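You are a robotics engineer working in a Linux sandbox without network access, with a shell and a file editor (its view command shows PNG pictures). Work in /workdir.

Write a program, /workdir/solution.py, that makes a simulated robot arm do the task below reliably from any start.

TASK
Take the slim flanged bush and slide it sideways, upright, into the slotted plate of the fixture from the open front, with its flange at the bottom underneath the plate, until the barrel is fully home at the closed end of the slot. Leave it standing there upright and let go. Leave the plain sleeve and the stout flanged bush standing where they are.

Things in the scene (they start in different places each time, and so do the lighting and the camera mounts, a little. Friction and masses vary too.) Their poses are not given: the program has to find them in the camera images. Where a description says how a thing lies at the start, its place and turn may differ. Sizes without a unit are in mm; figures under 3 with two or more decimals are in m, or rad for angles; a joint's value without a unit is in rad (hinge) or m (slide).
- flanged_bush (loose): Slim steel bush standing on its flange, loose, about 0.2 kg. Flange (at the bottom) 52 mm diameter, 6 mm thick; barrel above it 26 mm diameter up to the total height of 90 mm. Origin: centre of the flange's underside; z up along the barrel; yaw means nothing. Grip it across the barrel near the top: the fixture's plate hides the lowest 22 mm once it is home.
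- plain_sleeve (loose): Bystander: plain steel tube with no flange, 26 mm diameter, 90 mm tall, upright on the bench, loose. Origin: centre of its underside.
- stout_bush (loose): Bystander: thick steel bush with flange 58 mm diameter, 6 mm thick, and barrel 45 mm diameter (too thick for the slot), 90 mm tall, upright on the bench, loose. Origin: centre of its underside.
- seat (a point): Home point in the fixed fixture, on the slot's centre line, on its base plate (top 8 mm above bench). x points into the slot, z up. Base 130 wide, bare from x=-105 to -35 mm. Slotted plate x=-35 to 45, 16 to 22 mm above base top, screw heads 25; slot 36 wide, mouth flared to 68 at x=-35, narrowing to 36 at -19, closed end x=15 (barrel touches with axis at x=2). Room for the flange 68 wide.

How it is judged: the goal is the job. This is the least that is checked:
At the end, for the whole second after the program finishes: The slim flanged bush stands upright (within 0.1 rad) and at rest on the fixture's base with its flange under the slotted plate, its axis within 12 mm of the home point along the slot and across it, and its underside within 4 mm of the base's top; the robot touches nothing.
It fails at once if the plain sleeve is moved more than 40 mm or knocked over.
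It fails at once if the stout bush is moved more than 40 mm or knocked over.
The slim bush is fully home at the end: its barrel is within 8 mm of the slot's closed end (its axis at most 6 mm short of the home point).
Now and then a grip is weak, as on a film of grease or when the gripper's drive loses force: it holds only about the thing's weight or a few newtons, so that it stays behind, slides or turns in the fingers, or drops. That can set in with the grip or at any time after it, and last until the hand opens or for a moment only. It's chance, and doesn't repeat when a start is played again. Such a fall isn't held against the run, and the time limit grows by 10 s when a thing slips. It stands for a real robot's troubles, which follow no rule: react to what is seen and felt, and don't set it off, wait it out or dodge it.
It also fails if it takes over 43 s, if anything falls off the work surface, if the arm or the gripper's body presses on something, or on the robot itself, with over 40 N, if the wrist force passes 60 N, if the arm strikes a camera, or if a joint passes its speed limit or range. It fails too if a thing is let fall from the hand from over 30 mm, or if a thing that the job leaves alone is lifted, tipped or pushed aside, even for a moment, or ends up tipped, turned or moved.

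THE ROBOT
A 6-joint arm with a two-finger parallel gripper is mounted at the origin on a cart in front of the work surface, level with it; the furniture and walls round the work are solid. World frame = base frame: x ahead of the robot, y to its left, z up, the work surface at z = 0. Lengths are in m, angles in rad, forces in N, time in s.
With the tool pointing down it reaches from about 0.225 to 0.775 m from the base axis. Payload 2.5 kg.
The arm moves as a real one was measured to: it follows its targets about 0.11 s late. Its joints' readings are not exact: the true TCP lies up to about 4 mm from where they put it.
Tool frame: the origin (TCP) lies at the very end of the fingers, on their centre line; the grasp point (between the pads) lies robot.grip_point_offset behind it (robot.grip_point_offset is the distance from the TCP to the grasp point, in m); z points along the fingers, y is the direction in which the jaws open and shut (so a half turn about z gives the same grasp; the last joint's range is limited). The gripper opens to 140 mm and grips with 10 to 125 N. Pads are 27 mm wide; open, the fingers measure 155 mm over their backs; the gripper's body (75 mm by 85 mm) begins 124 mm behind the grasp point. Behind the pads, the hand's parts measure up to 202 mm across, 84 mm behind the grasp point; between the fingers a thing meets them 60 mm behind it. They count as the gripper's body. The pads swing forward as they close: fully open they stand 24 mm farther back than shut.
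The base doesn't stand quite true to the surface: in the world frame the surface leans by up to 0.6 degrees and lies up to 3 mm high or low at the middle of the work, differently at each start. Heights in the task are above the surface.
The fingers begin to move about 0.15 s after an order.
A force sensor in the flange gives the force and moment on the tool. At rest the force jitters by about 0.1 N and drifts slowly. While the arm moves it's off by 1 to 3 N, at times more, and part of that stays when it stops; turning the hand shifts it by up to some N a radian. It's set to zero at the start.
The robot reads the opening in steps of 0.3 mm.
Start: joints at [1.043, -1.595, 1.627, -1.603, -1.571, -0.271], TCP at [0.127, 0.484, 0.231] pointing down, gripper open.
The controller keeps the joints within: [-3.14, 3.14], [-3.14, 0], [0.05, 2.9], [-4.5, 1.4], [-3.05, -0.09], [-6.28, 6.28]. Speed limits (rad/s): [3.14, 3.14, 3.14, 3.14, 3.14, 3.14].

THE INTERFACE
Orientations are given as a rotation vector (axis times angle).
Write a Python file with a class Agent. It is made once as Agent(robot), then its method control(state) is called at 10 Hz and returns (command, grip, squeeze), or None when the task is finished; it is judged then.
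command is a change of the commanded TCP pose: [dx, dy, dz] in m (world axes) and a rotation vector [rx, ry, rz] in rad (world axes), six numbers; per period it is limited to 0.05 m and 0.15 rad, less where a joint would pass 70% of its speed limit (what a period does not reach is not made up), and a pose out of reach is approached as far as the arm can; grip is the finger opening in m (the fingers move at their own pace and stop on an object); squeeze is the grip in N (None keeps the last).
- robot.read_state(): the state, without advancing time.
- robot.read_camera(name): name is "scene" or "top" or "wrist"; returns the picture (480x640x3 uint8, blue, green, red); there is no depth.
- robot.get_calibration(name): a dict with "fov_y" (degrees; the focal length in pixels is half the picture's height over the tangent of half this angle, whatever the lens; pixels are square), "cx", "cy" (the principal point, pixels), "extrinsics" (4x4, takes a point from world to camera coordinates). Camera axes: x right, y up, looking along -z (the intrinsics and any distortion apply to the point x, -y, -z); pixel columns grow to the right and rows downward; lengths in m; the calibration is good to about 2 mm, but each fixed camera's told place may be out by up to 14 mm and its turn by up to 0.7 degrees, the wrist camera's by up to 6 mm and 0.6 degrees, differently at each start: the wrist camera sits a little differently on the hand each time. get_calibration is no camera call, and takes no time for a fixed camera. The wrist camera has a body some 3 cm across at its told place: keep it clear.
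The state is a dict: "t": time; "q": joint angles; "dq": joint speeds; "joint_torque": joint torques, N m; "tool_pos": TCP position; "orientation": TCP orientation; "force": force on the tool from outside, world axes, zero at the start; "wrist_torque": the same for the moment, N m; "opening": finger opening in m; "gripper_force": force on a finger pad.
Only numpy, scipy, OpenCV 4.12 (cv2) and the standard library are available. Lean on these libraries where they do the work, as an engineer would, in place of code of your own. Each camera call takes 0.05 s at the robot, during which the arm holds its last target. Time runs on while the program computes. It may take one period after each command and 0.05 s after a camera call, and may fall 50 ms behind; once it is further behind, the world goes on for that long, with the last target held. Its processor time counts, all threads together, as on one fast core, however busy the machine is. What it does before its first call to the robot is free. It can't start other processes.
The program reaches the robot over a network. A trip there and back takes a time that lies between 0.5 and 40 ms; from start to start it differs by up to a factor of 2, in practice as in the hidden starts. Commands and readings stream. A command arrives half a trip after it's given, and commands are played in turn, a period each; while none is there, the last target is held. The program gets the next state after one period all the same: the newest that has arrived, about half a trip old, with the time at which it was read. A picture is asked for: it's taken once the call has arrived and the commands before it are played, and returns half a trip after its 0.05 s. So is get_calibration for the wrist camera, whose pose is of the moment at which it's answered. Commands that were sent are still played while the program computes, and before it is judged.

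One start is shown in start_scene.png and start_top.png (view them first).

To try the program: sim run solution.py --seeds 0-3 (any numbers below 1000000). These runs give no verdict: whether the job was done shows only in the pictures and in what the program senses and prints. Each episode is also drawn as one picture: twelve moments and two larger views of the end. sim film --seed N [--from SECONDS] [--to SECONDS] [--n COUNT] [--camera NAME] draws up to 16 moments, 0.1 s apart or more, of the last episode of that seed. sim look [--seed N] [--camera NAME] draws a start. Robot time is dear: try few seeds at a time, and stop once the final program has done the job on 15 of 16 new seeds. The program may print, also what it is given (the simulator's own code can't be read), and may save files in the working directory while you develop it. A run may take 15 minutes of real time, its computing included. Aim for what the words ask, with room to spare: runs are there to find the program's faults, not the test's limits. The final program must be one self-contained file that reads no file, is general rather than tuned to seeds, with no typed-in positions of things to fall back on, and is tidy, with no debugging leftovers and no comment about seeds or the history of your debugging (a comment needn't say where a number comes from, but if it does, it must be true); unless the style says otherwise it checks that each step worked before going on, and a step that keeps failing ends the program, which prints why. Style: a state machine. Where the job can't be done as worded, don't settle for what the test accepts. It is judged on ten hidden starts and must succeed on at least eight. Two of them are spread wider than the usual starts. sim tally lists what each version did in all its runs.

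View /workdir/start_scene.png

View /workdir/start_top.png

```bash
cd /workdir; ls -la; sim --help; sim run --help; sim look --help; sim film --help; nproc; python3 -V
```

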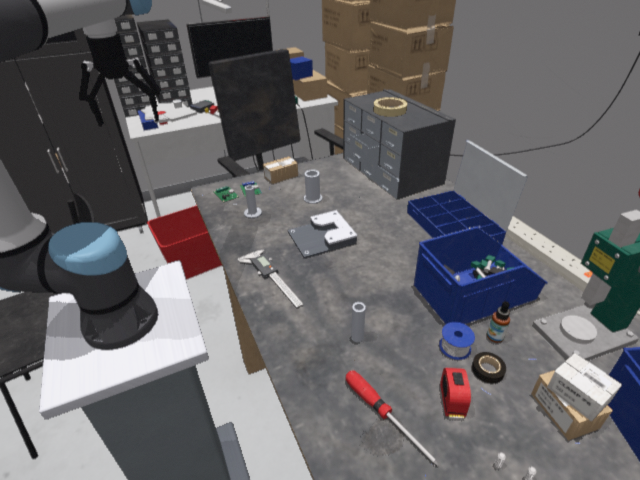

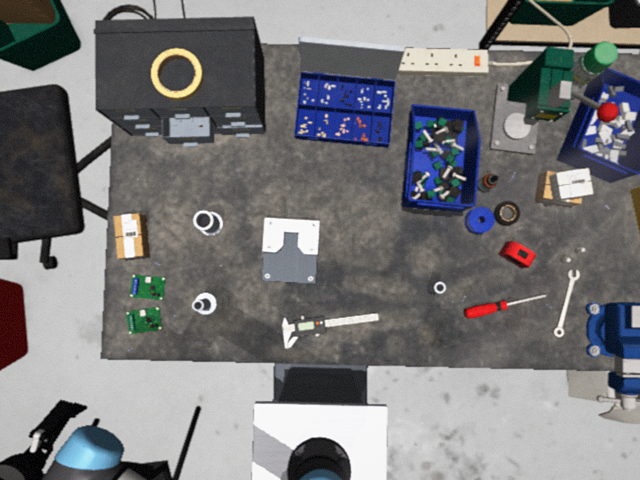

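```text
total 956
drwxr-xr-x  3 agent agent   4096 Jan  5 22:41 .
drwxr-xr-x 23 root  root    4096 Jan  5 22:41 ..
drwxr-xr-x  2 agent agent   4096 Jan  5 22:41 pics
-rw-r--r--  1 agent agent 413897 Jan  1  1970 start_scene.png
-rw-r--r--  1 agent agent 544889 Jan  1  1970 start_top.png
usage: sim [-h] {run,look,film,tally} ...

positional arguments:
  {run,look,film,tally}

options:
  -h, --help            show this help message and exit
usage: sim run [-h] [--seeds SEEDS] [--film] program

positional arguments:
  program

options:
  -h, --help     show this help message and exit
  --seeds SEEDS
  --film
usage: sim look [-h] [--seed SEED] [--camera CAMERA]

options:
  -h, --help       show this help message and exit
  --seed SEED
  --camera CAMERA
usage: sim film [-h] [--seed SEED] [--from START] [--to STOP] [--n N]
                [--camera CAMERA]

options:
  -h, --help       show this help message and exit
  --seed SEED
  --from START
  --to STOP
  --n N
  --camera CAMERA
4
Python 3.13.15
```

```bash
cd /workdir; for s in 1 2 3 4 5 6; do sim look --seed $s --camera top; done; sim look --seed 1 --camera wrist; sim look --seed 1 --camera scene; ls pics; sim tally
```

```text
picture: /workdir/pics/look_1.png
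picture: /workdir/pics/look_2.png
picture: /workdir/pics/look_3.png
picture: /workdir/pics/look_4.png
picture: /workdir/pics/look_5.png
picture: /workdir/pics/look_6.png
picture: /workdir/pics/look_7.png
picture: /workdir/pics/look_8.png
look_1.png
look_2.png
look_3.png
look_4.png
look_5.png
look_6.png
look_7.png
look_8.png
no runs yet
```

```bash
cd /workdir; python3 -c "
import cv2,numpy as np
I=[cv2.imread(f'pics/look_{i}.png') for i in range(1,9)]
print([i.shape for i in I])
cv2.imwrite('m1.png',np.vstack([np.hstack(I[0:2]),np.hstack(I[2:4])]))
cv2.imwrite('m2.png',np.vstack([np.hstack(I[4:6]),np.hstack(I[6:8])]))"
```

View /workdir/m1.png

View /workdir/m2.png

```text
[(480, 640, 3), (480, 640, 3), (480, 640, 3), (480, 640, 3), (480, 640, 3), (480, 640, 3), (480, 640, 3), (480, 640, 3)]
```

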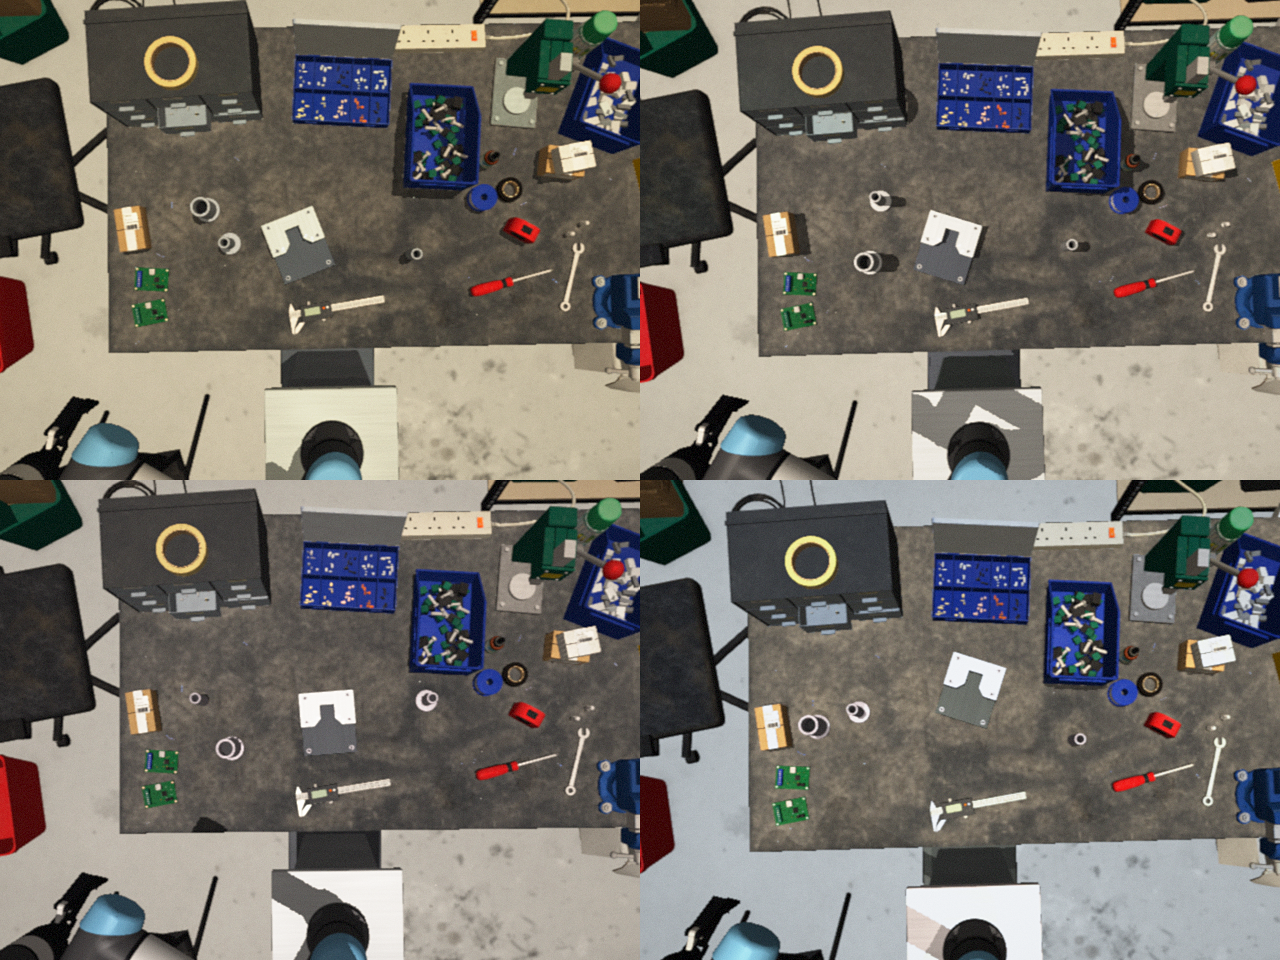

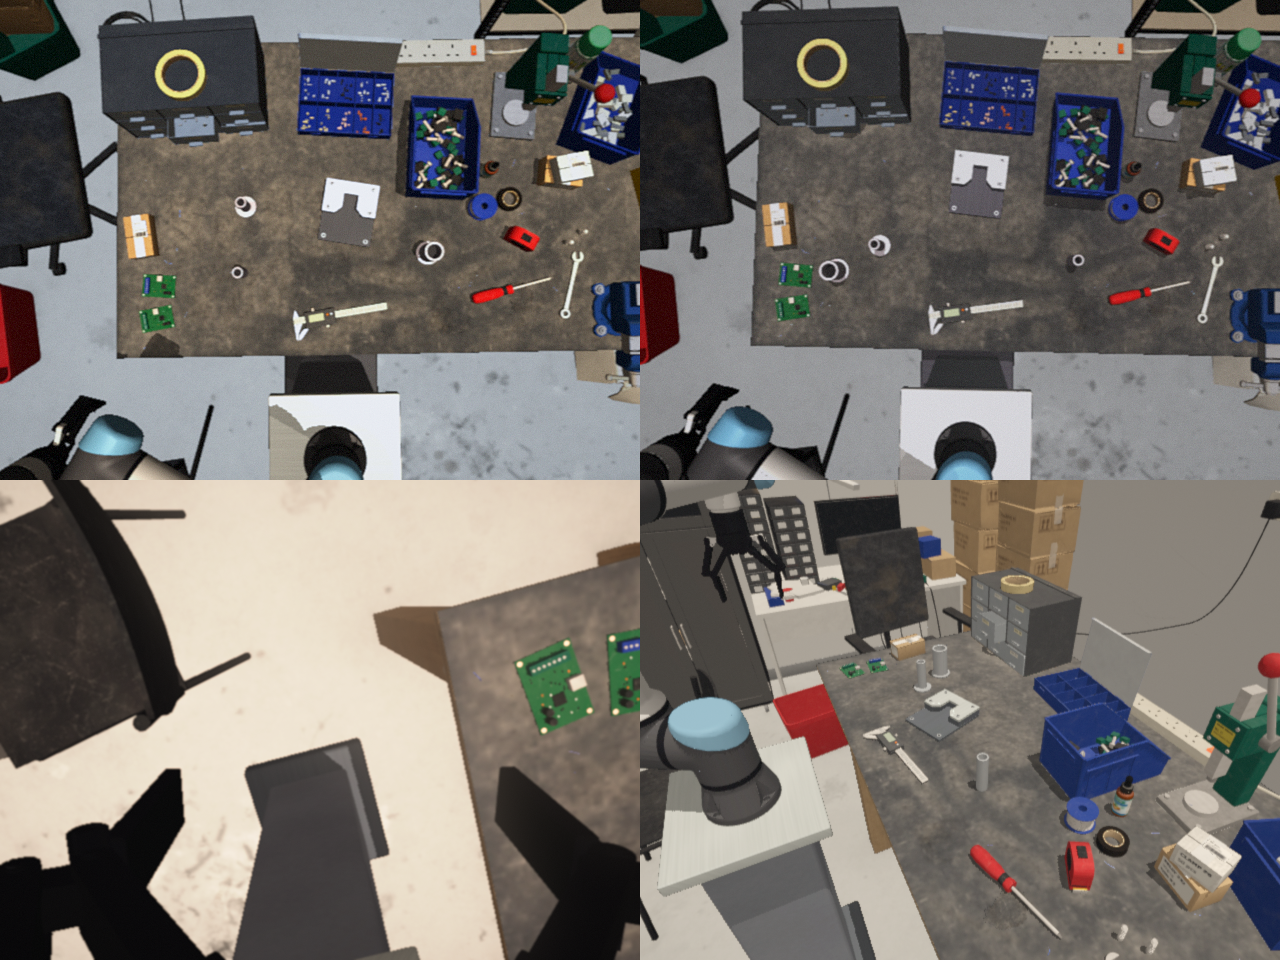

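```bash
cd /workdir; mkdir -p d; cat > probe0.py <<'E'
import numpy as np, pickle, time
class Agent:
    def __init__(s,r): s.r=r
    def control(s,st):
        r=s.r
        print(st, r.grip_point_offset, [a for a in dir(r) if a[0]!='_'])
        D={}
        for n in ['top','scene','wrist']:
            D[n]=(r.read_camera(n),r.get_calibration(n)); print(n,D[n][1], np.linalg.inv(D[n][1]['extrinsics']).round(4))
        D['st']=st
        pickle.dump(D,open(f'd/p0_{int(st["q"][0]*1e7)%1000}_{int(D["top"][0].sum())%10000}.pkl','wb'))
        return None
E
sim run probe0.py --seeds 1; ls d
```

```text
seed 1: ran (1.53 s)
  peaks (forces smoothed over 0.04 s; joint_speed as a share of its limit): {'wrist_N': 0.02, 'joint_speed': 0.0}
  printed:
    {'t': 0.0, 'q': array([ 1.042704, -1.5945  ,  1.6272  , -1.6035  , -1.5708  , -0.271296]), 'dq': array([-9.25664880e-05,  2.59420655e-04, -3.34238916e-04,  4.73505240e-04,
            1.24562711e-04,  2.38462280e-04]), 'joint_torque': array([-2.29991336e-01, -2.21447901e+01, -2.37337677e+01, -2.66611464e+00,
           -8.13335493e-03,  6.10601085e-03]), 'tool_pos': array([0.1269874 , 0.48361416, 0.23119886]), 'orientation': array([2.48759950e+00, 1.91870801e+00, 7.51664947e-06]), 'force': array([0., 0., 0.]), 'wrist_torque': array([0.00772348, 0.00514869, 0.00291029]), 'gripper_force': 0.0, 'opening': 0.140007} 0.0188 ['IKError', 'get_calibration', 'grip_point_offset', 'read_camera', 'read_state']
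    top {'fov_y': 46.403073316995105, 'cx': 325.92521761259985, 'cy': 241.61797188910424, 'extrinsics': array([[-0.01901575, -0.99981804,  0.00151094,  0.03052583],
           [ 0.99968037, -0.01898791,  0.01669177, -0.49171194],
           [-0.01666005,  0.00182786,  0.99985954, -1.33820934],
           [ 0.        ,  0.        ,  0.        ,  1.        ]])} [[-0.019   0.9997 -0.0167  0.4698]
     [-0.9998 -0.019   0.0018  0.0236]
     [ 0.0015  0.0167  0.9999  1.3462]
     [ 0.      0.      0.      1.    ]]
    scene {'fov_y': 59.744615499509564, 'cx': 324.55785293810027, 'cy': 232.20970006480624, 'extrinsics': array([[ 0.8969298 , -0.44206407, -0.00981252, -0.47657462],
           [ 0.2654834 ,  0.5206431 ,  0.81144891, -0.18469293],
           [-0.35360359, -0.73041777,  0.58434098, -0.89275913],
           [ 0.        ,  0.        ,  0.        ,  1.        ]])} [[ 0.8969  0.2655 -0.3536  0.1608]
     [-0.4421  0.5206 -0.7304 -0.7666]
     [-0.0098  0.8114  0.5843  0.6669]
     [ 0.      0.      0.      1.    ]]
    wrist {'fov_y': 53.31684631303961, 'cx': 316.9254494314946, 'cy': 239.696800374398, 'extrinsics': array([[ 9.67352309e-01, -2.53435407e-01, -6.47285677e-05,
             1.27112621e-02],
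           [ 2.45597983e-01,  9.37500157e-01, -2.46526037e-01,
            -4.53041588e-01],
           [ 6.25391095e-02,  2.38461634e-01,  9.69136166e-01,
            -5.84606702e-01],
           [ 0.00000000e+00,  0.00000000e+00,  0.00000000e+00,
             1.00000000e+00]])} [[ 9.674e-01  2.456e-01  6.250e-02  1.355e-01]
     [-2.534e-01  9.375e-01  2.385e-01  5.674e-01]
     [-1.000e-04 -2.465e-01  9.691e-01  4.549e-01]
     [ 0.000e+00  0.000e+00  0.000e+00  1.000e+00]]
1 run
p0_40_244.pkl
```

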